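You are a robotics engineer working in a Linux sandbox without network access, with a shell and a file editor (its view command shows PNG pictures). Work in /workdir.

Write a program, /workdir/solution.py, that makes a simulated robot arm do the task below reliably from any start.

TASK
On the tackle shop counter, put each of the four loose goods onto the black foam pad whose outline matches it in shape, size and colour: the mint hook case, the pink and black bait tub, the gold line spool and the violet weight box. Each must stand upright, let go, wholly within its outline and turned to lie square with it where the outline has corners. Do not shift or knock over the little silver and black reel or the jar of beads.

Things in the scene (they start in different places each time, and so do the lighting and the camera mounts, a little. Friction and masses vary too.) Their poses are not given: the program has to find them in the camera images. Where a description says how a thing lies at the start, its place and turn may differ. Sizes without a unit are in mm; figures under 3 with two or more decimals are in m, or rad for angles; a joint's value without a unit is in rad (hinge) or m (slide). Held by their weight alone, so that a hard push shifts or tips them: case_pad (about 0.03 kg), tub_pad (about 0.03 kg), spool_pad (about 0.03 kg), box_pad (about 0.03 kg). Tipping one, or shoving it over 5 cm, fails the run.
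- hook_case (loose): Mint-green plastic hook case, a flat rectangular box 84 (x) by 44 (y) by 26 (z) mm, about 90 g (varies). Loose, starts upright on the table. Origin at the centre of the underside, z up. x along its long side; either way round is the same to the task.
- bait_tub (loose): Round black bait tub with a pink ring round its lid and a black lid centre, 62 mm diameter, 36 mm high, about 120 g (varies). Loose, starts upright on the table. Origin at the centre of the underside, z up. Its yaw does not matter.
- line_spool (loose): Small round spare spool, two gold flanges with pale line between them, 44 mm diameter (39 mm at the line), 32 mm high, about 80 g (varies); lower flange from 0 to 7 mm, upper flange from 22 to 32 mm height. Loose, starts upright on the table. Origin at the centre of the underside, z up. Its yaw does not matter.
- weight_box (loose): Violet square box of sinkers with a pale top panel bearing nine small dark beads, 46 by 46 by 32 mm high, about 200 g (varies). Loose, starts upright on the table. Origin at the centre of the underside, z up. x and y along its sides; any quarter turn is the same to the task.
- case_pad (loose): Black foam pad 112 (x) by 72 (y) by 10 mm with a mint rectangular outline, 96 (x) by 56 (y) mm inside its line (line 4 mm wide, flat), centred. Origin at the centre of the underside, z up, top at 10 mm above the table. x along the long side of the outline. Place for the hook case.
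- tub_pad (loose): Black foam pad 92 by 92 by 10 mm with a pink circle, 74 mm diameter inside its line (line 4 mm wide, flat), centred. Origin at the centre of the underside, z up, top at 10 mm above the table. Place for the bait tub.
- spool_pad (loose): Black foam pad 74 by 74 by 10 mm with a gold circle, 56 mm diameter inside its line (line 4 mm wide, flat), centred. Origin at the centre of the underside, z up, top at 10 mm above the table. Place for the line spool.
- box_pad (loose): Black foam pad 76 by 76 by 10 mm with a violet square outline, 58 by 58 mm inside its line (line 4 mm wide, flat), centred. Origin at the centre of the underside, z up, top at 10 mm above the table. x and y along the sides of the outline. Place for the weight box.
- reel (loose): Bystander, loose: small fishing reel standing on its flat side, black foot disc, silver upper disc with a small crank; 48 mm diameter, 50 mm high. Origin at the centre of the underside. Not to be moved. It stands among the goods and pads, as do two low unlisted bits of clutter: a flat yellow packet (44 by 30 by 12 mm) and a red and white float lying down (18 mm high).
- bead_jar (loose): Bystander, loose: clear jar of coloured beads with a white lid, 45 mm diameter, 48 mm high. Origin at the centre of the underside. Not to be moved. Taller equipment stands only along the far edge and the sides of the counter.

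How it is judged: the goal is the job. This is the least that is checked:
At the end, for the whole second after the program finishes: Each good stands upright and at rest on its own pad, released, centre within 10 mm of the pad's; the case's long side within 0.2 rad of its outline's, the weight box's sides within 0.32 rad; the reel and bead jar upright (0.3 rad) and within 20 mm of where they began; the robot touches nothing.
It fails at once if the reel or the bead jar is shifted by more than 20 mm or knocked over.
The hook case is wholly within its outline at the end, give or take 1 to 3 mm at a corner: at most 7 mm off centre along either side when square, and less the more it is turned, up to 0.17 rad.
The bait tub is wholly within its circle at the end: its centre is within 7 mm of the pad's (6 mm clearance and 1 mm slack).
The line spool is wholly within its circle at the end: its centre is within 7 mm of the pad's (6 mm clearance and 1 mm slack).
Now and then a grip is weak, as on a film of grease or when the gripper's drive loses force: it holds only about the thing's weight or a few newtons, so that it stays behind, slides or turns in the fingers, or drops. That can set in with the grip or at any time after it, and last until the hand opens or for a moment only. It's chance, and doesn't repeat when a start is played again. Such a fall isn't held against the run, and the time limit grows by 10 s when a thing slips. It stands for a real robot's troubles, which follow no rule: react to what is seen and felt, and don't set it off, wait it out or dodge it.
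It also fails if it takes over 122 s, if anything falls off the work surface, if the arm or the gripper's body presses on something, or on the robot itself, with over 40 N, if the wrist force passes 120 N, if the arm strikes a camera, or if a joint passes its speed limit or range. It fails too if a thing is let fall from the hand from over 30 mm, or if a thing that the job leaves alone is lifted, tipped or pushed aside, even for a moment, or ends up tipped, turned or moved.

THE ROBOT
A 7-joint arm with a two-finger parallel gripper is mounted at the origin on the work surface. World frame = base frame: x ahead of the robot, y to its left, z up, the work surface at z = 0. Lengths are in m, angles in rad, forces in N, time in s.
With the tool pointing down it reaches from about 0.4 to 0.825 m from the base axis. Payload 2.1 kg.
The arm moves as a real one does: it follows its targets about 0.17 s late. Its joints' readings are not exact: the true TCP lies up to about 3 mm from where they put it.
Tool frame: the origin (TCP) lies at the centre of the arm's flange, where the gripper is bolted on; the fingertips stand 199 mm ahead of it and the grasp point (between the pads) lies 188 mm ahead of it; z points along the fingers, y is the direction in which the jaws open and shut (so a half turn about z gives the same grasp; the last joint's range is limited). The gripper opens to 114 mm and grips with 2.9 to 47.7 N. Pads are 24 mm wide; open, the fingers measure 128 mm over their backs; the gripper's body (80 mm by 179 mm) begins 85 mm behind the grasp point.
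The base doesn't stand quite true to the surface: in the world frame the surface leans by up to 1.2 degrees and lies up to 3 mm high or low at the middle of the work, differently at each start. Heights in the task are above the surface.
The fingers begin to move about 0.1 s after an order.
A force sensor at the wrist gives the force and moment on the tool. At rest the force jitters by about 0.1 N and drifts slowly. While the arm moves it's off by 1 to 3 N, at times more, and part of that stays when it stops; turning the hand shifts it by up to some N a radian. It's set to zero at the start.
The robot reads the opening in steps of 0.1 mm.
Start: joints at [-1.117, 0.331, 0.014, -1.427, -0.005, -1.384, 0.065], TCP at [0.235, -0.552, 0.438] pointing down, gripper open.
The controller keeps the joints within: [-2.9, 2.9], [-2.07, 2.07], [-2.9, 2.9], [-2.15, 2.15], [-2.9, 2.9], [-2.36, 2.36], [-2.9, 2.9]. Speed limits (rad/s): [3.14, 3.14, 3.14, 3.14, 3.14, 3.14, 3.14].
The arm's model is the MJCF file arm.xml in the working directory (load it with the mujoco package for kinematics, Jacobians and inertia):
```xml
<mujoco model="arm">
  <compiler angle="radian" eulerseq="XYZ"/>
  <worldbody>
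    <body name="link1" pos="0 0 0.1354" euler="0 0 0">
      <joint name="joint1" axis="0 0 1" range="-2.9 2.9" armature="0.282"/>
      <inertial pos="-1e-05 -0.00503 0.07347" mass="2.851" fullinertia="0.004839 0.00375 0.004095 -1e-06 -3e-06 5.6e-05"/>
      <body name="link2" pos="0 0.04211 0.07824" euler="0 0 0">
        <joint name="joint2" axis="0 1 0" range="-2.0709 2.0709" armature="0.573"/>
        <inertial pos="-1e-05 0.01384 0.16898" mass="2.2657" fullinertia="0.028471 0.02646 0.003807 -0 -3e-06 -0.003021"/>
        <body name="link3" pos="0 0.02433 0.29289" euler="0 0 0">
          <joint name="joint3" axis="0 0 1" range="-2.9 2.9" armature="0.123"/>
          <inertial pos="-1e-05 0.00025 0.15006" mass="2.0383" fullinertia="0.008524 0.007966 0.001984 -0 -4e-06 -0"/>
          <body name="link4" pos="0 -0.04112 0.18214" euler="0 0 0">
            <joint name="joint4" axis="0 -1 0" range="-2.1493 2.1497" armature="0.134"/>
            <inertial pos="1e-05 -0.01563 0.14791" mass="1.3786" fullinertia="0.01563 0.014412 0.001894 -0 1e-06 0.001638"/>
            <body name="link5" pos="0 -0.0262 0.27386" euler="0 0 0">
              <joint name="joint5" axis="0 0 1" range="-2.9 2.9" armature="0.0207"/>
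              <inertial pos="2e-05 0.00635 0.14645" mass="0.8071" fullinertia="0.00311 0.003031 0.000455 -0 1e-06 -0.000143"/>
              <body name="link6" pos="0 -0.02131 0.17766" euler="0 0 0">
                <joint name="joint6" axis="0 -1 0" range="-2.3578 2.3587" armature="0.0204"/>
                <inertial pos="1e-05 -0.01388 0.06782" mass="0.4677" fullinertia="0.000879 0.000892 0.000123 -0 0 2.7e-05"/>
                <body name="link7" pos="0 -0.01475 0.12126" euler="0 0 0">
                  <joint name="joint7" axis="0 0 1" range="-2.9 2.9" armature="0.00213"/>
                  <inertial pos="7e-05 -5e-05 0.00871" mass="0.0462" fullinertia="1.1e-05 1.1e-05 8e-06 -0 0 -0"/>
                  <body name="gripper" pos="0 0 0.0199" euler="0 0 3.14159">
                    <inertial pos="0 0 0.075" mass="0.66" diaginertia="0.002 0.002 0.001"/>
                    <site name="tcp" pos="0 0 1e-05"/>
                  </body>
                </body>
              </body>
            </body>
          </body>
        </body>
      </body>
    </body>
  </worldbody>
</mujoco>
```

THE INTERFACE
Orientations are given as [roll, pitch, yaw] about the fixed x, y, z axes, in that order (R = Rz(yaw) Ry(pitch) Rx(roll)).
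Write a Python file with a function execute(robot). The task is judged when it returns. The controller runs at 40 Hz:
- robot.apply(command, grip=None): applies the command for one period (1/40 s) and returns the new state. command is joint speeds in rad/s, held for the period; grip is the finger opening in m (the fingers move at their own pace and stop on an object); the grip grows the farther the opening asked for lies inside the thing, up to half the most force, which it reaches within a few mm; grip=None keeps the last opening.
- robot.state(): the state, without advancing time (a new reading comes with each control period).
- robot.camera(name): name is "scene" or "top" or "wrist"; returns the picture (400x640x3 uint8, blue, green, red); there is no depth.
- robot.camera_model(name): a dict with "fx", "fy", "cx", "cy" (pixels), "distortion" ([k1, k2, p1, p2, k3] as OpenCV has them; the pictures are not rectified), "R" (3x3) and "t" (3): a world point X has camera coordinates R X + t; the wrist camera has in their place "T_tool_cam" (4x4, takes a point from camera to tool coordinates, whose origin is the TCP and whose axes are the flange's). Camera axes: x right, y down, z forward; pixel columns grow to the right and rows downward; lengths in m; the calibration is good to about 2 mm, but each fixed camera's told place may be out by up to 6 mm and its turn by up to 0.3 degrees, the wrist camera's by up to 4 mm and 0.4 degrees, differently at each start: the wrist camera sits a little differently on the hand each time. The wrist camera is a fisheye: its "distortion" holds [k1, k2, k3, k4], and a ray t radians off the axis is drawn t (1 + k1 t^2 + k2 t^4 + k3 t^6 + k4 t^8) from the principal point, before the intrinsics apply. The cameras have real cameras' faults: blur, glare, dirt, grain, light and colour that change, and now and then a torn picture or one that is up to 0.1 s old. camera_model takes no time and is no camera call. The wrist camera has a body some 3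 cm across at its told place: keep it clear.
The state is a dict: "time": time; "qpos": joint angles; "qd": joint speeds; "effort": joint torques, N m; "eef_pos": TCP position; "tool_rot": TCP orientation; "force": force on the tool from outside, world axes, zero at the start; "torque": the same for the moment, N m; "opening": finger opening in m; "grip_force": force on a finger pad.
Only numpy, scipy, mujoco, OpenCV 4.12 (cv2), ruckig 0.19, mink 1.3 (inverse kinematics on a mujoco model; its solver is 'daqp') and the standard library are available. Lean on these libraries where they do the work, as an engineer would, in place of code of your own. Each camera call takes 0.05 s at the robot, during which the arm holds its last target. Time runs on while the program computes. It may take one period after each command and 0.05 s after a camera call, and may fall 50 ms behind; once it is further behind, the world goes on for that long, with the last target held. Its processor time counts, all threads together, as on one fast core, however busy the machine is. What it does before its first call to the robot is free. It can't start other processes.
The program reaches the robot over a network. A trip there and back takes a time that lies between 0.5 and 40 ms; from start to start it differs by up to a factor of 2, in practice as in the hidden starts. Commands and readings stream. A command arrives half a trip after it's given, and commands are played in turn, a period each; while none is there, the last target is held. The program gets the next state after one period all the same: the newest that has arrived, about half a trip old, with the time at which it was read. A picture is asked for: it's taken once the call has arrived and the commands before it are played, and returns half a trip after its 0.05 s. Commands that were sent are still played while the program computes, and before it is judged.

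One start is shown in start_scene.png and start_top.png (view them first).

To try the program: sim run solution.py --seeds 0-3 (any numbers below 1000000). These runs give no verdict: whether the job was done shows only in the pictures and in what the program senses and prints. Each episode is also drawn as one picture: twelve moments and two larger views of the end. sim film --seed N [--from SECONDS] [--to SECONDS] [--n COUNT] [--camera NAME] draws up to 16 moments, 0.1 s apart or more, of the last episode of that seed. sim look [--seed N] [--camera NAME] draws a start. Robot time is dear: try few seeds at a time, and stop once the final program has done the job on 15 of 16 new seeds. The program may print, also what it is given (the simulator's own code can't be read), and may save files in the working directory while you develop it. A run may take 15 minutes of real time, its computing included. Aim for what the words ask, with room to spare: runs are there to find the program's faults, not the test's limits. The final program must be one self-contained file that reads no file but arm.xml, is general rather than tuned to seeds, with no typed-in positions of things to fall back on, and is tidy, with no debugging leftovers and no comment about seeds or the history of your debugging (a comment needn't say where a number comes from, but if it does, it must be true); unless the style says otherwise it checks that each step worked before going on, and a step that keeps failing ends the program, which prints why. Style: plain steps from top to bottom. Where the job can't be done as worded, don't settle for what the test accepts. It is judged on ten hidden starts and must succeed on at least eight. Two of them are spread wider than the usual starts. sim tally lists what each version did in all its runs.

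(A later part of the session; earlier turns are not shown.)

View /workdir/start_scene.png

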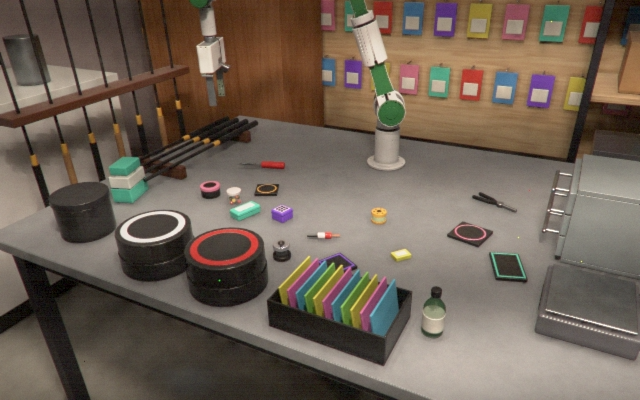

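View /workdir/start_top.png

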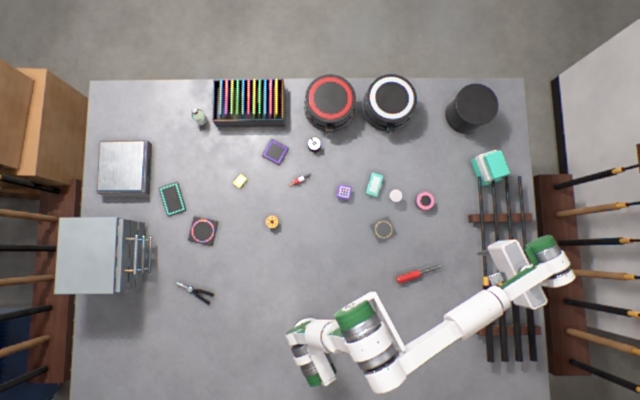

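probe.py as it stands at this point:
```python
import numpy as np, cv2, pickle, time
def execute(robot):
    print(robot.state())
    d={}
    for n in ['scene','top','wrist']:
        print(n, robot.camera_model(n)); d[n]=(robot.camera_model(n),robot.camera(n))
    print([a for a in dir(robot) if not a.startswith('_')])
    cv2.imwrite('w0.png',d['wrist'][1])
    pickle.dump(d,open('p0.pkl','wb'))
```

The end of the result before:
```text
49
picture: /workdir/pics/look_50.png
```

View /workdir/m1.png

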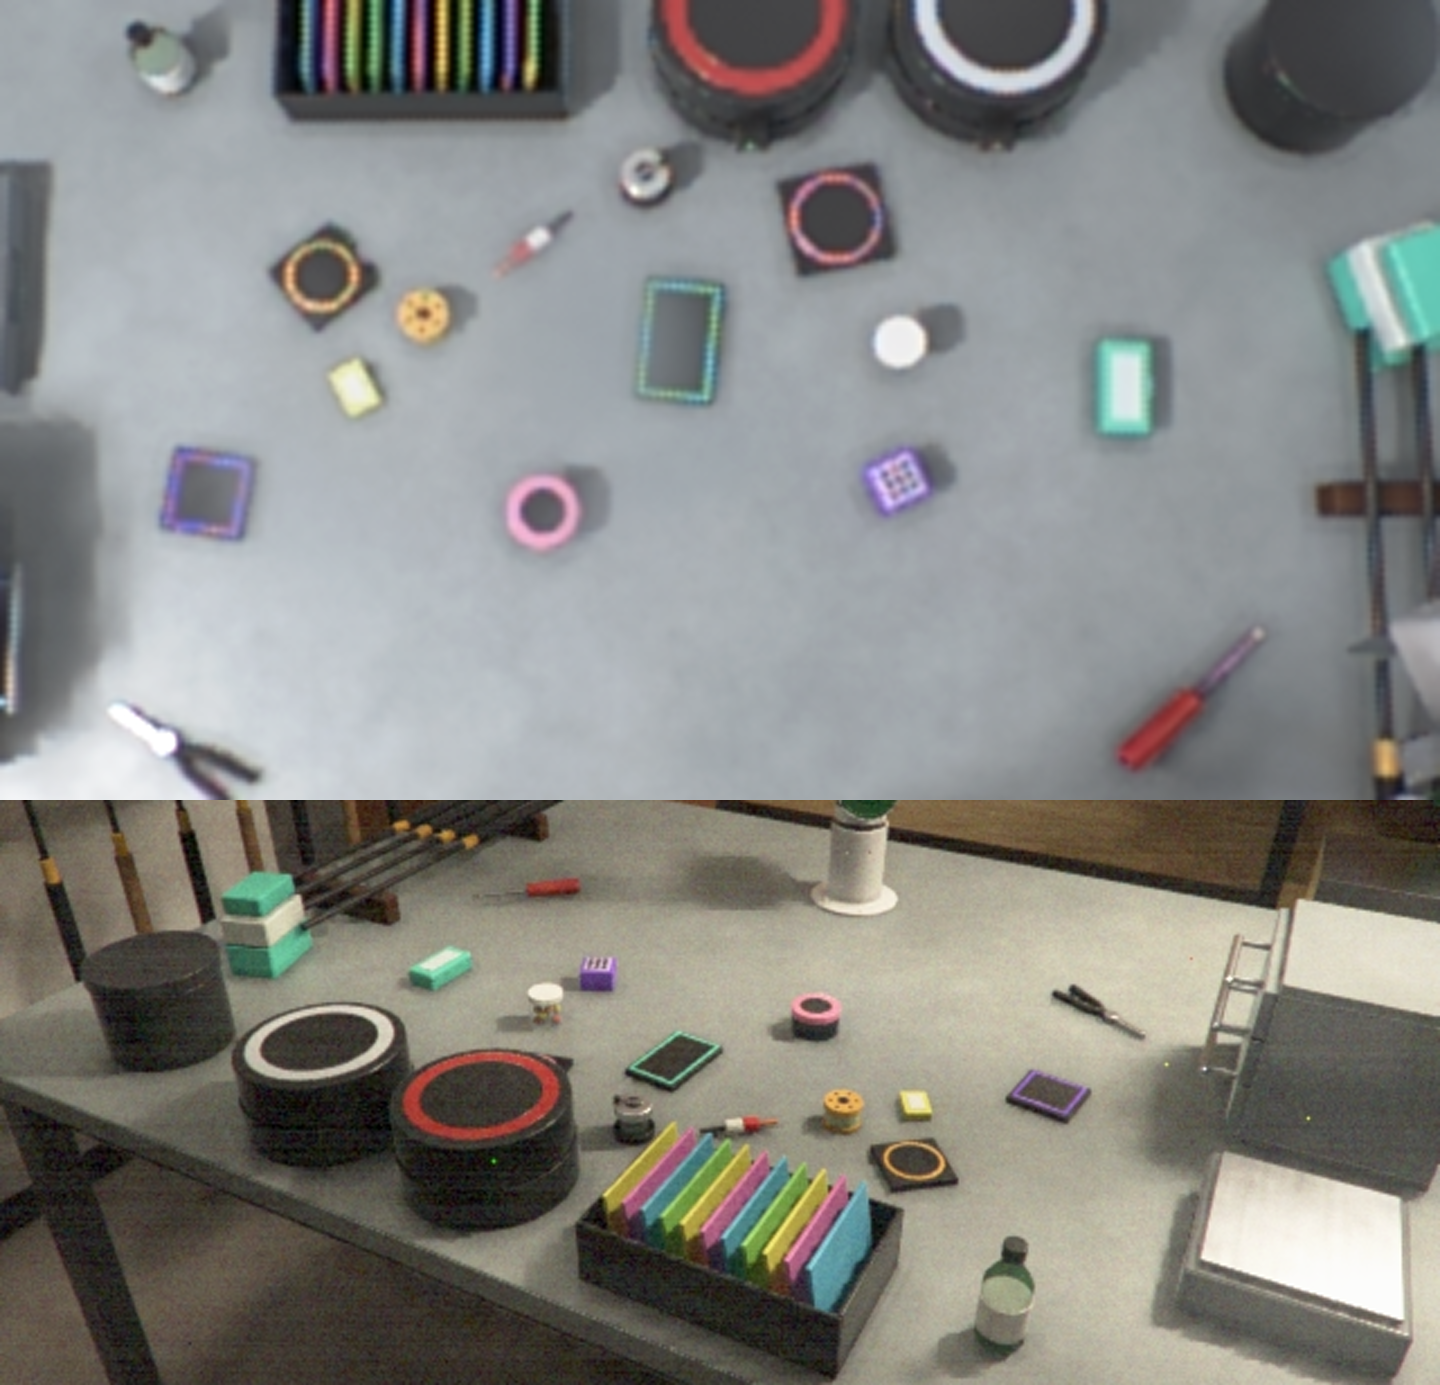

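```bash
cd /workdir; cat > dev/tri.py <<'E'
import cv2,pickle,numpy as np
d=pickle.load(open('p0.pkl','rb'))
def ray(n,uv):
    m=d[n][0];K=np.array([[m['fx'],0,m['cx']],[0,m['fy'],m['cy']],[0,0,1]])
    p=cv2.undistortPoints(np.array([[uv]],float),K,m['distortion'])[0,0]
    return -m['R'].T@m['t'], m['R'].T@np.r_[p,1]
def tri(a,b):
    o1,d1=ray('top',(a[0]/4+140,a[1]/4+100));o2,d2=ray('scene',(b[0]/2.25,(b[1]-800)/2.25+120))
    s=np.linalg.lstsq(np.c_[d1,-d2],o2-o1,rcond=None)[0]
    return (o1+s[0]*d1).round(3),(o2+s[1]*d2).round(3)
print('spoolpad',tri((322,275),(913,1160)))
print('tub',tri((543,510),(817,1003)))
print('red',tri((752,-3),(483,1093)))
print('white',tri((1005,-3),(319,1042)))
print('mint',tri((1440,285),(258,884)))
print('bottle',tri((140,35),(1015,1243)))
print('handle',tri((10,570),(1210,1020)))
for n in ['top','scene']: print(ray(n,(320,200))[0])
cv2.imwrite('m1.png',cv2.resize(d['top'][1],None,fx=2.5,fy=2.5,interpolation=cv2.INTER_CUBIC))
E
python dev/tri.py
```

View /workdir/m1.png

```text
spoolpad (array([0.633, 0.311, 0.026]), array([0.631, 0.316, 0.027]))
tub (array([0.416, 0.106, 0.053]), array([0.413, 0.113, 0.053]))
red (array([ 0.856, -0.08 ,  0.118]), array([ 0.852, -0.072,  0.115]))
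white (array([ 0.856, -0.301,  0.113]), array([ 0.851, -0.293,  0.109]))
mint (array([ 0.595, -0.659,  0.12 ]), array([ 0.592, -0.655,  0.118]))
bottle (array([0.827, 0.453, 0.123]), array([0.825, 0.459, 0.124]))
handle (array([0.364, 0.543, 0.123]), array([0.36 , 0.559, 0.13 ]))
[ 0.31877646 -0.03025548  1.42111906]
[1.57306729 0.5462343  0.75080153]
```

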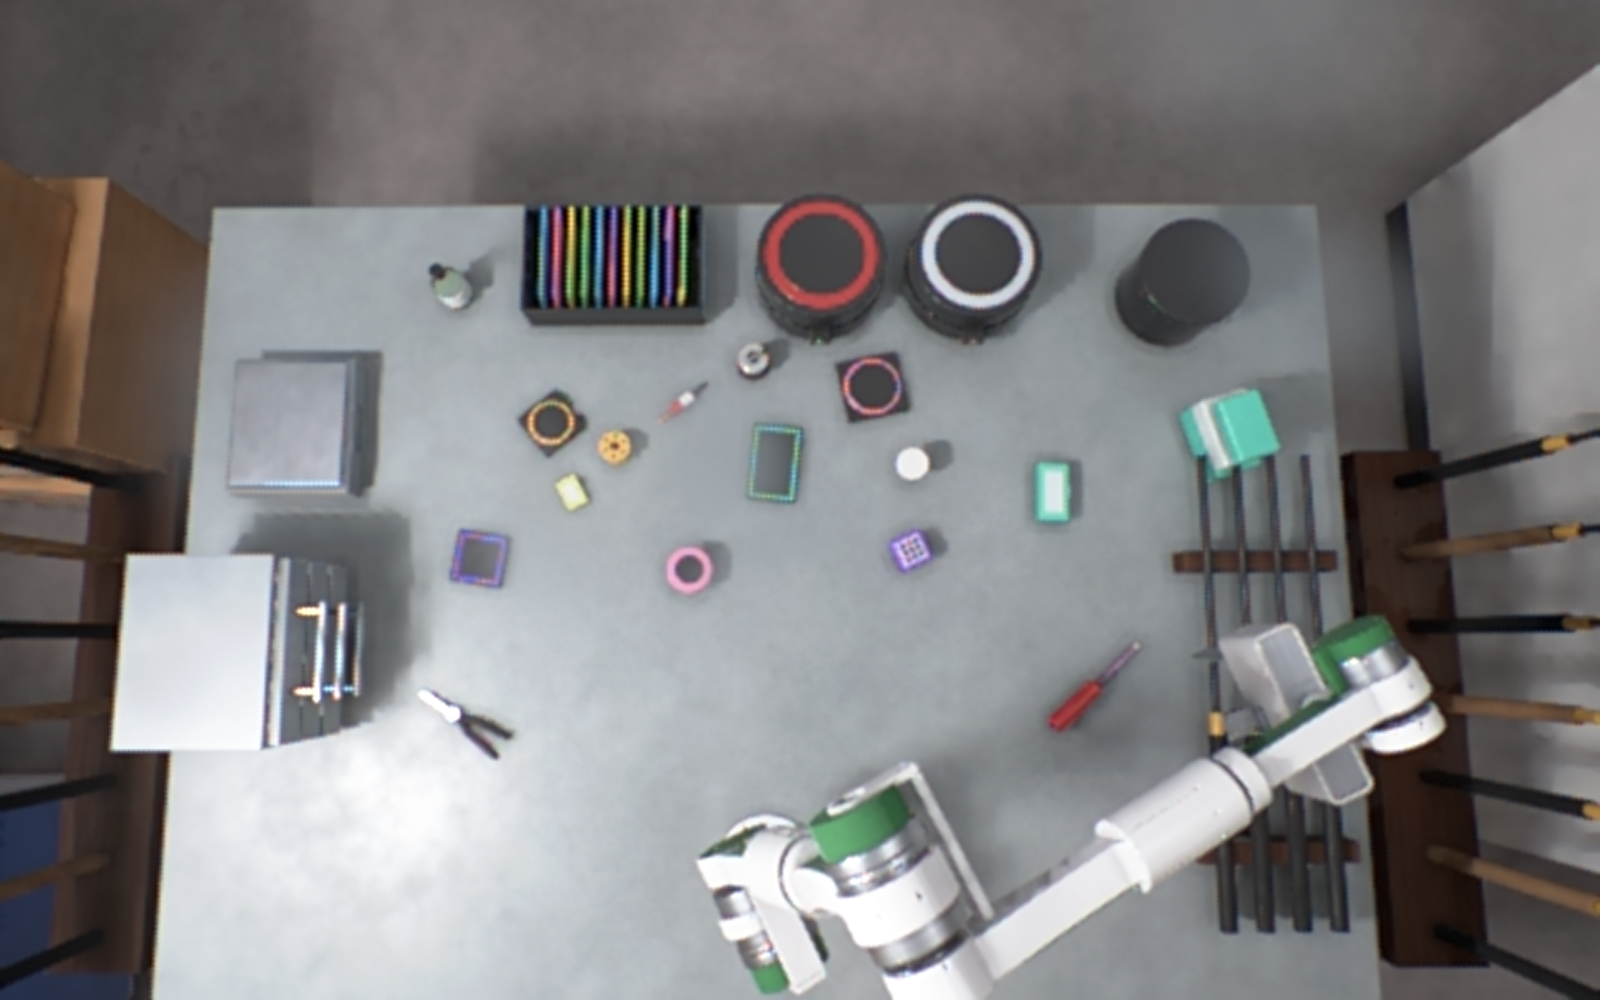

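```bash
cd /workdir; cat > dev/det.py <<'E'
import cv2,pickle,numpy as np,glob,time
m=pickle.load(open('p0.pkl','rb'))['top'][0]
K=np.array([[m['fx'],0,m['cx']],[0,m['fy'],m['cy']],[0,0,1]])
RES=.004
xs=np.arange(.1,.95,RES);ys=np.arange(-.75,.75,RES)
X,Y=np.meshgrid(xs,ys)
P=np.stack([X,Y,0*X+.02],-1)
uv=cv2.projectPoints(P.reshape(-1,3)@m['R'].T+m['t'],np.zeros(3),np.zeros(3),K,m['distortion'])[0].reshape(*X.shape,2).astype('f4')
def feat(r):
    b,g,rr=r[...,0],r[...,1],r[...,2]
    return np.stack([np.clip((b+g+rr)/3-1,-.6,.25),2*(rr-g),2*(b-(g+rr)/2)],-1).astype('f4')
BLACK=(.35,.35,.35);MINT=(1.2,1.4,.6);PINK=(1.25,.8,1.5);GOLD=(.55,1.1,1.45);VIOLET=(1.25,.55,.8);PALE=(1.4,1.4,1.4)
L={'case':[((84,44),MINT),((60,26),PALE)],'tub':[(62,PINK),(38,BLACK)],'spool':[(44,GOLD),(10,BLACK)],'box':[((46,46),VIOLET),((32,32),(1.2,1,1.05))],
'case_pad':[((112,72),BLACK),((104,64),MINT),((96,56),BLACK)],'tub_pad':[((92,92),BLACK),(82,PINK),(74,BLACK)],
'spool_pad':[((74,74),BLACK),(64,GOLD),(56,BLACK)],'box_pad':[((76,76),BLACK),((66,66),VIOLET),((58,58),BLACK)]}
def tmpl(layers,yaw):
    s=layers[0][0]; R=(np.hypot(*s) if isinstance(s,tuple) else s)/2+8
    n=int(R/4)*2+1
    g=(np.arange(n*4)-(n*4-1)/2); x,y=np.meshgrid(g,g)
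    u=x*np.cos(yaw)+y*np.sin(yaw);v=-x*np.sin(yaw)+y*np.cos(yaw)
    im=np.ones((n*4,n*4,3),'f4')
    for s,c in layers:
        im[(np.maximum(abs(u)-s[0]/2,abs(v)-s[1]/2) if isinstance(s,tuple) else np.hypot(u,v)-s/2)<0]=c
    t=feat(cv2.GaussianBlur(cv2.resize(im,(n,n),interpolation=cv2.INTER_AREA),(0,0),.8))
    return t/np.linalg.norm(t), (np.hypot(x,y)[2::4,2::4]<R).astype('f4'),np.linalg.norm(t)
T={k:[tmpl(l,a) for a in np.arange(0,np.pi if 'case' in k else (.1 if k in('tub','spool') else np.pi/2),np.pi/12)] for k,l in L.items()}
def plan(img):
    p=cv2.remap(img,uv,None,cv2.INTER_LINEAR)
    bg=cv2.GaussianBlur(cv2.medianBlur(p,51).astype('f4'),(0,0),4)
    return p,feat(cv2.GaussianBlur(p.astype('f4'),(0,0),.6)/(bg+1))
def detect(img):
    p,F=plan(img);E=(F**2).sum(-1);out={}
    for k,ts in T.items():
        n=len(ts[0][0])//2
        Fp=cv2.copyMakeBorder(F,n,n,n,n,cv2.BORDER_CONSTANT)
        c=np.max([cv2.matchTemplate(Fp,t[0],cv2.TM_CCORR) for t in ts],0)
        s=c/np.sqrt(cv2.filter2D(E,-1,ts[0][1])+.1*ts[0][2]**2)
        r=np.hypot(X,Y); s[(r<.36)|(r>.82)|(abs(Y)>.58)]=0
        i=np.unravel_index(s.argmax(),s.shape);b=s[i]
        s[np.hypot(X-X[i],Y-Y[i])<.05]=0
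        out[k]=(X[i],Y[i],b,s.max(),i)
    return p,F,out
if __name__=='__main__':
    tiles=[];allp=[]
    for f in sorted(glob.glob('dev/top/*.png')):
        t0=time.process_time();p,F,o=detect(cv2.imread(f))
        print(f[8:],' '.join(f'{k}:{v[2]:.2f}/{v[3]:.2f}' for k,v in o.items()),round(time.process_time()-t0,2))
        allp+=[v[:2] for v in o.values()]
    a=np.array(allp);print(a.min(0),a.max(0),np.sort(np.hypot(*a.T))[[0,1,2,-3,-2,-1]])
E
python dev/det.py
```

```text
look_1.png case:0.65/0.46 tub:0.66/0.44 spool:0.90/0.61 box:0.71/0.43 case_pad:0.86/0.57 tub_pad:0.79/0.62 spool_pad:0.84/0.60 box_pad:0.86/0.64 1.14
look_10.png case:0.64/0.45 tub:0.62/0.45 spool:0.57/0.56 box:0.52/0.43 case_pad:0.74/0.58 tub_pad:0.84/0.61 spool_pad:0.84/0.63 box_pad:0.83/0.66 1.16
look_11.png case:0.80/0.50 tub:0.82/0.44 spool:0.91/0.64 box:0.78/0.43 case_pad:0.90/0.55 tub_pad:0.86/0.64 spool_pad:0.87/0.67 box_pad:0.86/0.64 1.18
look_12.png case:0.60/0.36 tub:0.43/0.32 spool:0.79/0.49 box:0.49/0.37 case_pad:0.83/0.60 tub_pad:0.70/0.56 spool_pad:0.79/0.60 box_pad:0.74/0.63 1.01
look_13.png case:0.80/0.48 tub:0.82/0.47 spool:0.87/0.57 box:0.71/0.39 case_pad:0.84/0.63 tub_pad:0.87/0.67 spool_pad:0.85/0.67 box_pad:0.85/0.69 0.89
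look_14.png case:0.80/0.49 tub:0.81/0.46 spool:0.80/0.62 box:0.78/0.38 case_pad:0.85/0.58 tub_pad:0.67/0.59 spool_pad:0.84/0.61 box_pad:0.84/0.64 0.84
look_15.png case:0.82/0.38 tub:0.82/0.43 spool:0.89/0.61 box:0.77/0.42 case_pad:0.87/0.64 tub_pad:0.83/0.70 spool_pad:0.86/0.66 box_pad:0.86/0.72 1.12
look_16.png case:0.83/0.53 tub:0.72/0.46 spool:0.91/0.61 box:0.80/0.43 case_pad:0.85/0.67 tub_pad:0.70/0.66 spool_pad:0.83/0.67 box_pad:0.84/0.71 1.1
look_17.png case:0.76/0.50 tub:0.85/0.41 spool:0.89/0.64 box:0.82/0.40 case_pad:0.84/0.61 tub_pad:0.86/0.66 spool_pad:0.80/0.68 box_pad:0.88/0.65 1.07
look_18.png case:0.81/0.49 tub:0.83/0.45 spool:0.92/0.65 box:0.75/0.38 case_pad:0.85/0.57 tub_pad:0.87/0.69 spool_pad:0.84/0.68 box_pad:0.89/0.64 0.77
look_19.png case:0.67/0.37 tub:0.68/0.47 spool:0.85/0.56 box:0.62/0.46 case_pad:0.77/0.53 tub_pad:0.83/0.62 spool_pad:0.85/0.62 box_pad:0.84/0.66 0.8
look_2.png case:0.84/0.44 tub:0.81/0.45 spool:0.92/0.72 box:0.79/0.39 case_pad:0.87/0.59 tub_pad:0.84/0.66 spool_pad:0.82/0.65 box_pad:0.85/0.63 0.81
look_20.png case:0.81/0.56 tub:0.82/0.44 spool:0.92/0.65 box:0.80/0.45 case_pad:0.89/0.57 tub_pad:0.81/0.59 spool_pad:0.81/0.64 box_pad:0.85/0.64 0.84
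look_21.png case:0.79/0.34 tub:0.80/0.44 spool:0.92/0.66 box:0.58/0.43 case_pad:0.86/0.63 tub_pad:0.86/0.62 spool_pad:0.84/0.68 box_pad:0.85/0.72 0.82
look_22.png case:0.82/0.55 tub:0.78/0.46 spool:0.89/0.61 box:0.78/0.41 case_pad:0.87/0.59 tub_pad:0.86/0.69 spool_pad:0.88/0.65 box_pad:0.89/0.68 0.82
look_23.png case:0.77/0.49 tub:0.82/0.43 spool:0.91/0.61 box:0.78/0.41 case_pad:0.88/0.56 tub_pad:0.79/0.58 spool_pad:0.79/0.61 box_pad:0.79/0.65 0.96
look_24.png case:0.82/0.40 tub:0.83/0.44 spool:0.87/0.68 box:0.82/0.43 case_pad:0.87/0.56 tub_pad:0.83/0.60 spool_pad:0.86/0.66 box_pad:0.75/0.66 0.88
look_25.png case:0.68/0.46 tub:0.82/0.45 spool:0.91/0.67 box:0.80/0.42 case_pad:0.88/0.56 tub_pad:0.83/0.66 spool_pad:0.83/0.66 box_pad:0.79/0.65 0.85
look_26.png case:0.81/0.44 tub:0.83/0.45 spool:0.90/0.67 box:0.76/0.39 case_pad:0.82/0.64 tub_pad:0.83/0.70 spool_pad:0.82/0.64 box_pad:0.78/0.70 0.9
look_27.png case:0.84/0.45 tub:0.84/0.46 spool:0.91/0.68 box:0.80/0.44 case_pad:0.88/0.60 tub_pad:0.87/0.61 spool_pad:0.87/0.66 box_pad:0.82/0.67 0.86
look_28.png case:0.78/0.39 tub:0.83/0.45 spool:0.90/0.63 box:0.72/0.41 case_pad:0.60/0.55 tub_pad:0.81/0.66 spool_pad:0.85/0.63 box_pad:0.84/0.66 1.22
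look_29.png case:0.78/0.41 tub:0.81/0.46 spool:0.90/0.62 box:0.80/0.45 case_pad:0.83/0.65 tub_pad:0.80/0.62 spool_pad:0.81/0.61 box_pad:0.75/0.69 1.2
look_3.png case:0.81/0.50 tub:0.77/0.45 spool:0.91/0.60 box:0.73/0.36 case_pad:0.88/0.54 tub_pad:0.86/0.70 spool_pad:0.87/0.68 box_pad:0.89/0.64 1.07
look_30.png case:0.84/0.48 tub:0.80/0.45 spool:0.92/0.64 box:0.75/0.33 case_pad:0.87/0.52 tub_pad:0.86/0.69 spool_pad:0.87/0.69 box_pad:0.87/0.63 0.89
look_31.png case:0.78/0.45 tub:0.84/0.43 spool:0.90/0.61 box:0.80/0.45 case_pad:0.87/0.66 tub_pad:0.81/0.61 spool_pad:0.82/0.63 box_pad:0.78/0.68 0.83
look_32.png case:0.83/0.39 tub:0.81/0.46 spool:0.91/0.66 box:0.73/0.43 case_pad:0.88/0.62 tub_pad:0.83/0.57 spool_pad:0.85/0.66 box_pad:0.81/0.63 0.82
look_33.png case:0.80/0.52 tub:0.80/0.46 spool:0.81/0.61 box:0.65/0.41 case_pad:0.88/0.60 tub_pad:0.77/0.61 spool_pad:0.88/0.67 box_pad:0.82/0.67 0.87
look_34.png case:0.80/0.54 tub:0.83/0.45 spool:0.91/0.63 box:0.81/0.48 case_pad:0.83/0.55 tub_pad:0.84/0.61 spool_pad:0.85/0.61 box_pad:0.83/0.63 0.93
look_35.png case:0.79/0.57 tub:0.68/0.45 spool:0.89/0.61 box:0.83/0.38 case_pad:0.88/0.59 tub_pad:0.82/0.69 spool_pad:0.84/0.69 box_pad:0.82/0.70 0.85
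look_36.png case:0.80/0.45 tub:0.84/0.47 spool:0.92/0.66 box:0.79/0.44 case_pad:0.88/0.57 tub_pad:0.76/0.66 spool_pad:0.84/0.58 box_pad:0.87/0.61 0.91
look_37.png case:0.71/0.31 tub:0.84/0.46 spool:0.91/0.66 box:0.76/0.44 case_pad:0.84/0.61 tub_pad:0.81/0.64 spool_pad:0.81/0.62 box_pad:0.83/0.67 0.77
look_38.png case:0.79/0.47 tub:0.82/0.45 spool:0.88/0.63 box:0.59/0.45 case_pad:0.86/0.62 tub_pad:0.84/0.66 spool_pad:0.84/0.65 box_pad:0.78/0.67 0.85
look_39.png case:0.81/0.42 tub:0.83/0.45 spool:0.91/0.63 box:0.76/0.42 case_pad:0.85/0.62 tub_pad:0.75/0.70 spool_pad:0.83/0.65 box_pad:0.86/0.69 1.13
look_4.png case:0.81/0.51 tub:0.84/0.45 spool:0.93/0.72 box:0.79/0.38 case_pad:0.84/0.59 tub_pad:0.83/0.67 spool_pad:0.85/0.66 box_pad:0.86/0.64 0.87
look_40.png case:0.80/0.50 tub:0.74/0.45 spool:0.88/0.58 box:0.80/0.45 case_pad:0.85/0.58 tub_pad:0.74/0.57 spool_pad:0.73/0.60 box_pad:0.72/0.68 0.83
look_41.png case:0.81/0.58 tub:0.84/0.45 spool:0.88/0.67 box:0.67/0.46 case_pad:0.89/0.60 tub_pad:0.88/0.64 spool_pad:0.86/0.64 box_pad:0.85/0.69 0.79
look_42.png case:0.79/0.37 tub:0.80/0.43 spool:0.90/0.59 box:0.74/0.35 case_pad:0.88/0.64 tub_pad:0.75/0.70 spool_pad:0.65/0.65 box_pad:0.89/0.70 0.93
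look_43.png case:0.79/0.38 tub:0.81/0.44 spool:0.91/0.61 box:0.75/0.39 case_pad:0.84/0.64 tub_pad:0.85/0.69 spool_pad:0.87/0.68 box_pad:0.85/0.71 0.82
look_44.png case:0.77/0.48 tub:0.84/0.43 spool:0.90/0.61 box:0.77/0.51 case_pad:0.82/0.55 tub_pad:0.84/0.57 spool_pad:0.81/0.64 box_pad:0.77/0.61 0.88
look_45.png case:0.71/0.45 tub:0.72/0.46 spool:0.91/0.63 box:0.79/0.38 case_pad:0.85/0.59 tub_pad:0.87/0.67 spool_pad:0.86/0.68 box_pad:0.88/0.65 0.84
look_46.png case:0.63/0.48 tub:0.65/0.45 spool:0.82/0.59 box:0.56/0.39 case_pad:0.85/0.54 tub_pad:0.81/0.68 spool_pad:0.86/0.65 box_pad:0.87/0.67 0.83
look_47.png case:0.77/0.44 tub:0.81/0.44 spool:0.92/0.63 box:0.78/0.39 case_pad:0.90/0.56 tub_pad:0.87/0.67 spool_pad:0.88/0.69 box_pad:0.89/0.64 0.94
look_48.png case:0.81/0.51 tub:0.85/0.46 spool:0.92/0.64 box:0.77/0.40 case_pad:0.84/0.57 tub_pad:0.82/0.61 spool_pad:0.85/0.61 box_pad:0.85/0.65 0.91
look_49.png case:0.80/0.46 tub:0.82/0.45 spool:0.86/0.63 box:0.75/0.38 case_pad:0.70/0.58 tub_pad:0.85/0.67 spool_pad:0.87/0.65 box_pad:0.87/0.66 1.09
look_5.png case:0.70/0.48 tub:0.81/0.43 spool:0.85/0.69 box:0.73/0.41 case_pad:0.87/0.60 tub_pad:0.83/0.65 spool_pad:0.82/0.64 box_pad:0.86/0.69 1.08
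look_6.png case:0.83/0.43 tub:0.83/0.46 spool:0.89/0.62 box:0.79/0.40 case_pad:0.86/0.58 tub_pad:0.83/0.66 spool_pad:0.88/0.65 box_pad:0.88/0.64 0.9
look_7.png case:0.82/0.54 tub:0.79/0.46 spool:0.90/0.64 box:0.72/0.36 case_pad:0.73/0.57 tub_pad:0.84/0.69 spool_pad:0.87/0.65 box_pad:0.88/0.68 0.83
look_8.png case:0.80/0.46 tub:0.83/0.46 spool:0.91/0.71 box:0.79/0.40 case_pad:0.84/0.60 tub_pad:0.86/0.70 spool_pad:0.85/0.69 box_pad:0.88/0.63 0.89
look_9.png case:0.77/0.63 tub:0.82/0.45 spool:0.89/0.60 box:0.77/0.42 case_pad:0.79/0.55 tub_pad:0.75/0.61 spool_pad:0.86/0.63 box_pad:0.82/0.61 0.97
[ 0.156 -0.514] [0.76  0.482] [0.40892542 0.41309079 0.42137394 0.73797832 0.74012161 0.81928994]
```

```bash
cd /workdir; cat > dev/arm_part.py <<'E'
import mujoco, mink, ruckig
from scipy.spatial.transform import Rotation
DT=1/40;TIP=.199
class Arm:
    def __init__(s,robot):
        s.robot=robot; s.model=mujoco.MjModel.from_xml_path('arm.xml'); s.cfg=mink.Configuration(s.model)
        s.task=mink.FrameTask('tcp','site',1.,.5,lm_damping=0.)
        s.post=mink.PostureTask(s.model,[0,0,.3,0,0,0,0]); s.post.set_target(np.zeros(7))
        s.state=robot.state(); s.q=s.state['qpos'].copy(); s.cfg.update(s.q)
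        s.pose=np.r_[s.state['eef_pos']-[0,0,TIP],s.state['tool_rot'][2]]; s.log=[]
    def step(s,pose,grip=None):
        R=Rotation.from_euler('xyz',[np.pi,0,pose[3]]).as_matrix()
        s.task.set_target(mink.SE3.from_rotation_and_translation(mink.SO3.from_matrix(R),pose[:3]-TIP*R[:,2]))
        for _ in range(2): s.cfg.integrate_inplace(mink.solve_ik(s.cfg,[s.task,s.post],DT,'daqp',1e-6),DT)
        v=np.clip((s.cfg.q-s.q)/DT,-2,2); s.q=s.q+v*DT; s.pose=np.array(pose)
        s.state=s.robot.apply(v,grip); s.log.append((s.q.copy(),s.pose,s.state))
    def move(s,goal,v=.45,a=1.2):
        cyl=lambda p:np.array([np.hypot(p[0],p[1]),np.arctan2(p[1],p[0]),p[2],p[3]])
        A,B=cyl(s.pose),cyl(goal); d=B-A
        L=max(np.linalg.norm(d[:3]*[1,.6,1]),abs(d[3]-d[1])*.22,1e-4)
        i=ruckig.InputParameter(1);i.target_position=[L];i.max_velocity=[v];i.max_acceleration=[a];i.max_jerk=[8.]
        tr=ruckig.Trajectory(1);ruckig.Ruckig(1).calculate(i,tr)
        for t in np.arange(DT,tr.duration+DT,DT):
            c=A+d*tr.at_time(min(t,tr.duration))[0][0]/L
            s.step(np.array([c[0]*np.cos(c[1]),c[0]*np.sin(c[1]),c[2],c[3]]))
    def wait(s,t,grip=None):
        for _ in range(int(t/DT)): s.step(s.pose,grip)
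E
cat > dev/tour_part.py <<'E'
def execute(robot):
    global uv
    arm=Arm(robot); tm=robot.camera_model('top'); wm=robot.camera_model('wrist')
    K=np.array([[tm['fx'],0,tm['cx']],[0,tm['fy'],tm['cy']],[0,0,1]])
    uv=cv2.projectPoints(P.reshape(-1,3)@tm['R'].T+tm['t'],np.zeros(3),np.zeros(3),K,tm['distortion'])[0].reshape(*X.shape,2).astype('f4')
    tops=[robot.camera('top') for _ in range(5)]
    _,_,o=detect(np.median(tops,0).astype('u1')); print({k:np.round(v[:4],3) for k,v in o.items()},robot.state()['time'])
    shots=[];c=wm['T_tool_cam'][:2,3]
    for n,k in enumerate(sorted(o,key=lambda k:np.arctan2(o[k][1],o[k][0]))):
        p=np.array(o[k][:2]);az=np.arctan2(p[1],p[0])
        for d in ([1.57,-1.57,0] if n in(2,5) else [0 if np.hypot(*p)>.5 else 1.57]):
            yaw=az+d;R=Rotation.from_euler('xyz',[np.pi,0,yaw]).as_matrix()[:2,:2]
            arm.move(np.r_[p-R@c,.09,yaw]);arm.wait(.6)
            shots.append((k,p,arm.state,[robot.camera('wrist') for _ in range(2)]))
    arm.wait(1.2,.04);shots.append(('g40',p,arm.state,[robot.camera('wrist')]))
    arm.wait(1.,0.);shots.append(('g0',p,arm.state,[robot.camera('wrist')]))
    pickle.dump((tm,wm,tops,shots,arm.log),open('dev/tour_%d.pkl'%int(abs(tm['t'][0])*1e6),'wb'))
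E
(sed '/^if __name__/,$d' dev/det.py; cat dev/arm_part.py dev/tour_part.py) > probe.py; sim run probe.py --seeds 0-1; ls dev
```

```text
seed 0: ran (28.07 s, 0.26 s of it while the program computed)
  peaks (forces smoothed over 0.04 s; joint_speed as a share of its limit): {'wrist_N': 1.39, 'joint_speed': 0.65}
  printed:
    {'case': array([ 0.524, -0.414,  0.771,  0.626]), 'tub': array([0.42 , 0.11 , 0.818, 0.452]), 'spool': array([0.596, 0.222, 0.887, 0.601]), 'box': array([ 0.444, -0.206,  0.775,  0.426]), 'case_pad': array([ 0.572, -0.014,  0.789,  0.552]), 'tub_pad': array([ 0.684, -0.158,  0.749,  0.613]), 'spool_pad': array([0.636, 0.314, 0.862, 0.631]), 'box_pad': array([0.436, 0.414, 0.818, 0.611])} 0.5167
seed 1: ran (28.7 s, 0.17 s of it while the program computed)
  peaks (forces smoothed over 0.04 s; joint_speed as a share of its limit): {'wrist_N': 1.57, 'joint_speed': 0.65}
  printed:
    {'case': array([0.48 , 0.022, 0.716, 0.46 ]), 'tub': array([0.484, 0.494, 0.745, 0.447]), 'spool': array([ 0.48 , -0.47 ,  0.914,  0.621]), 'box': array([ 0.304, -0.37 ,  0.75 ,  0.429]), 'case_pad': array([0.472, 0.358, 0.857, 0.575]), 'tub_pad': array([ 0.428, -0.218,  0.778,  0.628]), 'spool_pad': array([ 0.576, -0.058,  0.829,  0.598]), 'box_pad': array([0.576, 0.19 , 0.855, 0.656])} 0.425
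seed 0 drawn, picture: /workdir/pics/film_3_0.png
seed 1 drawn, picture: /workdir/pics/film_3_1.png
2 run
arm_part.py
det.py
top
tour_13874.pkl
tour_8476.pkl
tour_part.py
tri.py
```

```bash
cd /workdir; cat > dev/v.py <<'E'
import cv2,pickle,numpy as np,glob
np.set_printoptions(precision=4,suppress=True,linewidth=160)
rows=[]
for f in ['dev/tour_13874.pkl','dev/tour_8476.pkl']:
    tm,wm,tops,shots,log=pickle.load(open(f,'rb'))
    t=[cv2.resize(s[3][0][30:220,225:415],None,fx=1.5,fy=1.5,interpolation=cv2.INTER_CUBIC) for s in shots[:12]]
    rows+=[np.hstack(t[:6]),np.hstack(t[6:])]
    for s in shots:
        l=[l for l in log if l[2]['time']==s[2]['time']][-1]
        print(s[0],l[2]['qpos']-l[0],(l[2]['eef_pos']-l[1][:3]-[0,0,.199])*1e3,l[2]['force'].round(1))
    print([(round(l[2]['opening'],4),round(l[2]['grip_force'],1)) for l in log[-88::3]])
cv2.imwrite('m1.png',np.vstack(rows))
cv2.imwrite('m2.png',np.vstack([np.hstack([shots[i][3][0] for i in (3,-3)]),np.hstack([shots[i][3][0] for i in (-2,-1)])]))
for l in log[60:130:2]: print(round(l[2]['time'],3),(l[2]['eef_pos']-l[1][:3]-[0,0,.199])*1e3,l[1],l[2]['force'].round(1))
E
python dev/v.py
```

View /workdir/m1.png

View /workdir/m2.png

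```text
case [-0.0018 -0.0001 -0.0033  0.0044 -0.0045  0.0001 -0.0007] [-0.9783 -3.4281  2.1361] [-0.9  0.3 -0.1]
box [-0.0011  0.0003 -0.0041  0.0043 -0.0048 -0.0009 -0.0018] [-0.4235 -3.2565  1.7608] [-1.8 -2.6 -0.3]
tub_pad [-0.0015 -0.0004 -0.0024  0.0039 -0.0044  0.0005 -0.0009] [ 0.1872 -3.0493  2.2346] [-1.6 -2.8 -0.2]
tub_pad [-0.0011  0.0003 -0.0036  0.0048 -0.0045 -0.0002  0.0006] [ 0.9745 -3.3039  2.1302] [ 1.  -0.6  0. ]
tub_pad [-0.0002 -0.0001 -0.0037  0.0044 -0.0045 -0.0005 -0.0016] [ 0.6304 -2.7642  2.1771] [-1.5 -0.4  0. ]
case_pad [-0.0013  0.0002 -0.0029  0.0044 -0.0046 -0.0003 -0.0005] [ 1.4293 -2.5719  1.7805] [-1.6 -0.5  0.1]
tub [-0.0011 -0.     -0.0038  0.0043 -0.0046 -0.0001 -0.0011] [ 1.7893 -2.4222  1.8394] [-0.8 -3.5 -0.1]
spool [-0.0012 -0.0004 -0.0031  0.0039 -0.0045  0.0005 -0.0009] [ 1.9396 -2.5414  2.1729] [-0.9 -3.5 -0.1]
spool [-0.0011  0.0004 -0.0032  0.0048 -0.0046 -0.0002  0.0006] [ 2.665  -1.7974  2.008 ] [0.3 0.2 0.1]
spool [-0.     -0.0001 -0.0036  0.0043 -0.0046  0.0003 -0.0016] [ 2.1408 -1.6769  2.0195] [-1.9 -0.8  0.1]
spool_pad [-0.0013 -0.0002 -0.0037  0.004  -0.0044  0.0001 -0.0008] [ 2.4612 -2.4312  2.1333] [-1.8 -1.4  0. ]
box_pad [-0.0017  0.0002 -0.0032  0.0045 -0.0045  0.0031 -0.0005] [ 3.3955 -0.7723  1.8369] [-2.  -2.1 -0. ]
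g40 [-0.0009 -0.     -0.0033  0.0043 -0.0046 -0.0001 -0.0008] [ 2.8111 -0.9223  1.9081] [-2.  -1.9  0. ]
g0 [-0.0009  0.     -0.0033  0.0043 -0.0046 -0.0001 -0.0008] [ 2.8044 -0.9103  1.9012] [-2.  -1.9  0. ]
[(0.1135, 0.0), (0.1135, 0.0), (0.1106, 0.0), (0.1021, 0.0), (0.0923, 0.0), (0.0823, 0.0), (0.0721, 0.0), (0.062, 0.0), (0.0519, 0.0), (0.0431, 0.0), (0.0406, 0.0), (0.0401, 0.0), (0.04, 0.0), (0.04, 0.0), (0.04, 0.0), (0.04, 0.0), (0.04, 0.0), (0.04, 0.0), (0.0346, 0.0), (0.0254, 0.0), (0.0154, 0.0), (0.0054, 0.0), (0.0011, 0.0), (0.0004, 0.0), (0.0004, 0.0), (0.0004, 0.0), (0.0004, 0.0), (0.0004, 0.0), (0.0004, 0.0), (0.0004, 0.0)]
box [ 0.0006 -0.004  -0.0031  0.0008 -0.0043 -0.0021  0.0018] [-1.629  -0.5405  2.5312] [-0.2  2.1  0.1]
spool [ 0.0009 -0.0045 -0.0037 -0.0003 -0.0048 -0.0007  0.0024] [-1.9049 -0.9145  2.9269] [-0.1  0.7  0.4]
tub_pad [ 0.0007 -0.0038 -0.0033  0.0007 -0.0045 -0.0021  0.0016] [-1.3375 -1.2157  2.4343] [-0.6  2.7  0.2]
tub_pad [ 0.0032 -0.0043 -0.003   0.0003 -0.0046 -0.0013  0.0031] [-0.604  -0.2793  2.3087] [-1.2 -0.1  0.1]
tub_pad [ 0.0027 -0.0042  0.0005  0.0003 -0.0045 -0.0012  0.0009] [0.2046 0.7734 1.9396] [ 0.6  0.9 -0.3]
spool_pad [ 0.0009 -0.0043 -0.0031  0.0001 -0.0045 -0.0058  0.0017] [-1.408  -1.4612  2.4294] [0.2 1.4 0.3]
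case [ 0.0014 -0.0039 -0.0032  0.0007 -0.0045 -0.0014  0.002 ] [-0.4235 -1.3039  2.4654] [-1.3  2.   0. ]
box_pad [ 0.001  -0.0044 -0.003   0.     -0.0048 -0.004   0.0018] [-0.6091 -1.73    3.0737] [-1.4  2.   0.2]
box_pad [ 0.0013 -0.0038 -0.0038  0.0008 -0.0045 -0.0014  0.0034] [ 0.4256 -1.7226  2.8592] [-0.2 -0.1 -0.1]
box_pad [ 0.0031 -0.0042 -0.0032  0.0003 -0.0045 -0.0013  0.001 ] [-0.3189 -0.6048  2.6377] [0.3 1.9 0.4]
case_pad [ 0.0009 -0.0041 -0.0031  0.0003 -0.0045 -0.0022  0.0023] [ 0.4109 -1.6163  2.4569] [0.  1.9 0.1]
tub [ 0.0011 -0.0044 -0.0039 -0.     -0.0048 -0.0008  0.0017] [ 0.9453 -1.8279  3.0758] [-0.2  1.9  0.2]
g40 [ 0.0016 -0.0042 -0.0032  0.0002 -0.0046 -0.0013  0.002 ] [ 0.5348 -1.296   2.9992] [-0.2  2.1  0.1]
g0 [ 0.0016 -0.0042 -0.0032  0.0002 -0.0045 -0.0013  0.002 ] [ 0.5208 -1.2799  2.9917] [-0.2  2.   0.3]
[(0.1135, 0.0), (0.1135, 0.0), (0.1106, 0.0), (0.1021, 0.0), (0.0923, 0.0), (0.0823, 0.0), (0.0721, 0.0), (0.062, 0.0), (0.0519, 0.0), (0.0431, 0.0), (0.0406, 0.0), (0.0401, 0.0), (0.04, 0.0), (0.04, 0.0), (0.04, 0.0), (0.04, 0.0), (0.04, 0.0), (0.04, 0.0), (0.0346, 0.0), (0.0254, 0.0), (0.0154, 0.0), (0.0054, 0.0), (0.0011, 0.0), (0.0004, 0.0), (0.0004, 0.0), (0.0004, 0.0), (0.0004, 0.0), (0.0004, 0.0), (0.0004, 0.0), (0.0004, 0.0)]
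1.95 [ 0.5268 -1.2287  3.421 ] [ 0.2616 -0.429   0.09    0.687 ] [ 0.3  2.3 -0. ]
2.0 [ 0.1103 -0.9834  3.0388] [ 0.2616 -0.429   0.09    0.687 ] [-0.1  2.2  0.1]
2.05 [-0.5137 -0.9626  2.8221] [ 0.2616 -0.429   0.09    0.687 ] [-0.1  2.3  0.3]
2.1 [-1.346  -1.1523  2.7102] [ 0.2616 -0.429   0.09    0.687 ] [-0.1  2.2  0.1]
2.15 [-1.7619 -1.0945  2.64  ] [ 0.2616 -0.429   0.09    0.687 ] [-0.3  2.3  0. ]
2.2 [-1.7034 -0.9114  2.5961] [ 0.2616 -0.429   0.09    0.687 ] [-0.   2.1 -0.1]
2.25 [-1.754  -0.8105  2.5873] [ 0.2616 -0.429   0.09    0.687 ] [-0.1  2.  -0. ]
2.3 [-1.6832 -0.6626  2.5493] [ 0.2616 -0.429   0.09    0.687 ] [0.  2.2 0. ]
2.35 [-1.6522 -0.5772  2.5265] [ 0.2616 -0.429   0.09    0.687 ] [-0.2  2.1  0.1]
2.508 [-1.4715 -0.3641  2.4902] [ 0.2617 -0.429   0.09    0.6869] [-0.3  2.3  0. ]
2.558 [-1.6421 -0.2721  2.4752] [ 0.2619 -0.4291  0.09    0.6848] [-0.3  2.2 -0.1]
2.608 [-2.3906 -0.0897  2.4583] [ 0.2627 -0.4292  0.09    0.6767] [-0.3  2.2  0.1]
2.658 [-4.0473  0.3133  2.4707] [ 0.2644 -0.4296  0.09    0.6588] [-0.3  2.   0.3]
2.708 [-6.6803  1.048   2.4689] [ 0.2674 -0.4301  0.09    0.6291] [-0.2  1.6  0.3]
2.758 [-10.2476   2.1541   2.467 ] [ 0.2716 -0.4308  0.09    0.5876] [-0.8  1.9  0.8]
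2.808 [-14.1608   3.0841   2.4479] [ 0.2769 -0.4317  0.09    0.5341] [-0.8  2.   0.7]
2.858 [-18.0811   3.684    2.5621] [ 0.2835 -0.4327  0.09    0.4688] [-0.   2.4 -0.4]
2.908 [-22.021    4.0658   2.6946] [ 0.2913 -0.4338  0.09    0.3923] [-0.8  1.7 -0.1]
2.958 [-25.6729   4.2417   2.7892] [ 0.3    -0.4348  0.09    0.3079] [-2.   1.5  0.1]
3.008 [-28.6648   4.1946   2.8705] [ 0.3092 -0.4358  0.09    0.2195] [-1.6  2.1 -0.2]
3.058 [-30.8042   3.924    2.9358] [ 0.3185 -0.4365  0.09    0.1304] [-0.9  0.9 -0.9]
3.108 [-32.2344   3.4989   3.0069] [ 0.3279 -0.4371  0.09    0.0414] [ 0.4  0.7 -0.2]
3.158 [-33.1802   2.991    3.0637] [ 0.3373 -0.4375  0.09   -0.0477] [0.8 1.  0.2]
3.208 [-33.8433   2.429    3.106 ] [ 0.3468 -0.4378  0.09   -0.1367] [ 1.2  1.1 -2.3]
3.258 [-34.3128   1.8356   3.1419] [ 0.3564 -0.4379  0.09   -0.2258] [ 0.8  2.3 -0.8]
3.308 [-34.6712   1.218    3.1945] [ 0.366  -0.4378  0.09   -0.3148] [-0.4  2.4 -0.3]
3.358 [-34.8671   0.6022   3.2179] [ 0.3756 -0.4375  0.09   -0.403 ] [-1.8  1.  -0.3]
3.408 [-34.5433   0.0171   3.2759] [ 0.3848 -0.437   0.09   -0.4869] [1.2 0.6 0.4]
3.458 [-33.3658  -0.5076   3.2959] [ 0.3932 -0.4365  0.09   -0.5626] [-0.1  1.1  0.7]
3.508 [-31.1457  -0.8695   3.319 ] [ 0.4003 -0.436   0.09   -0.6269] [-1.4  0.9  0.7]
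3.558 [-28.0472  -1.1248   3.3203] [ 0.4061 -0.4354  0.09   -0.6794] [-0.7  0.6 -0.9]
3.608 [-24.2382  -1.3378   3.326 ] [ 0.4106 -0.435   0.09   -0.7199] [ 0.4  0.8 -1.7]
3.658 [-19.833   -1.465    3.3474] [ 0.4138 -0.4346  0.09   -0.7486] [ 0.7  0.2 -1.3]
3.708 [-15.4801  -0.8754   3.3903] [ 0.4157 -0.4344  0.09   -0.7656] [ 0.2  0.6 -0.2]
3.758 [-10.9885  -0.0195   3.3594] [ 0.4165 -0.4343  0.09   -0.773 ] [ 1.1  0.8 -0.5]
```

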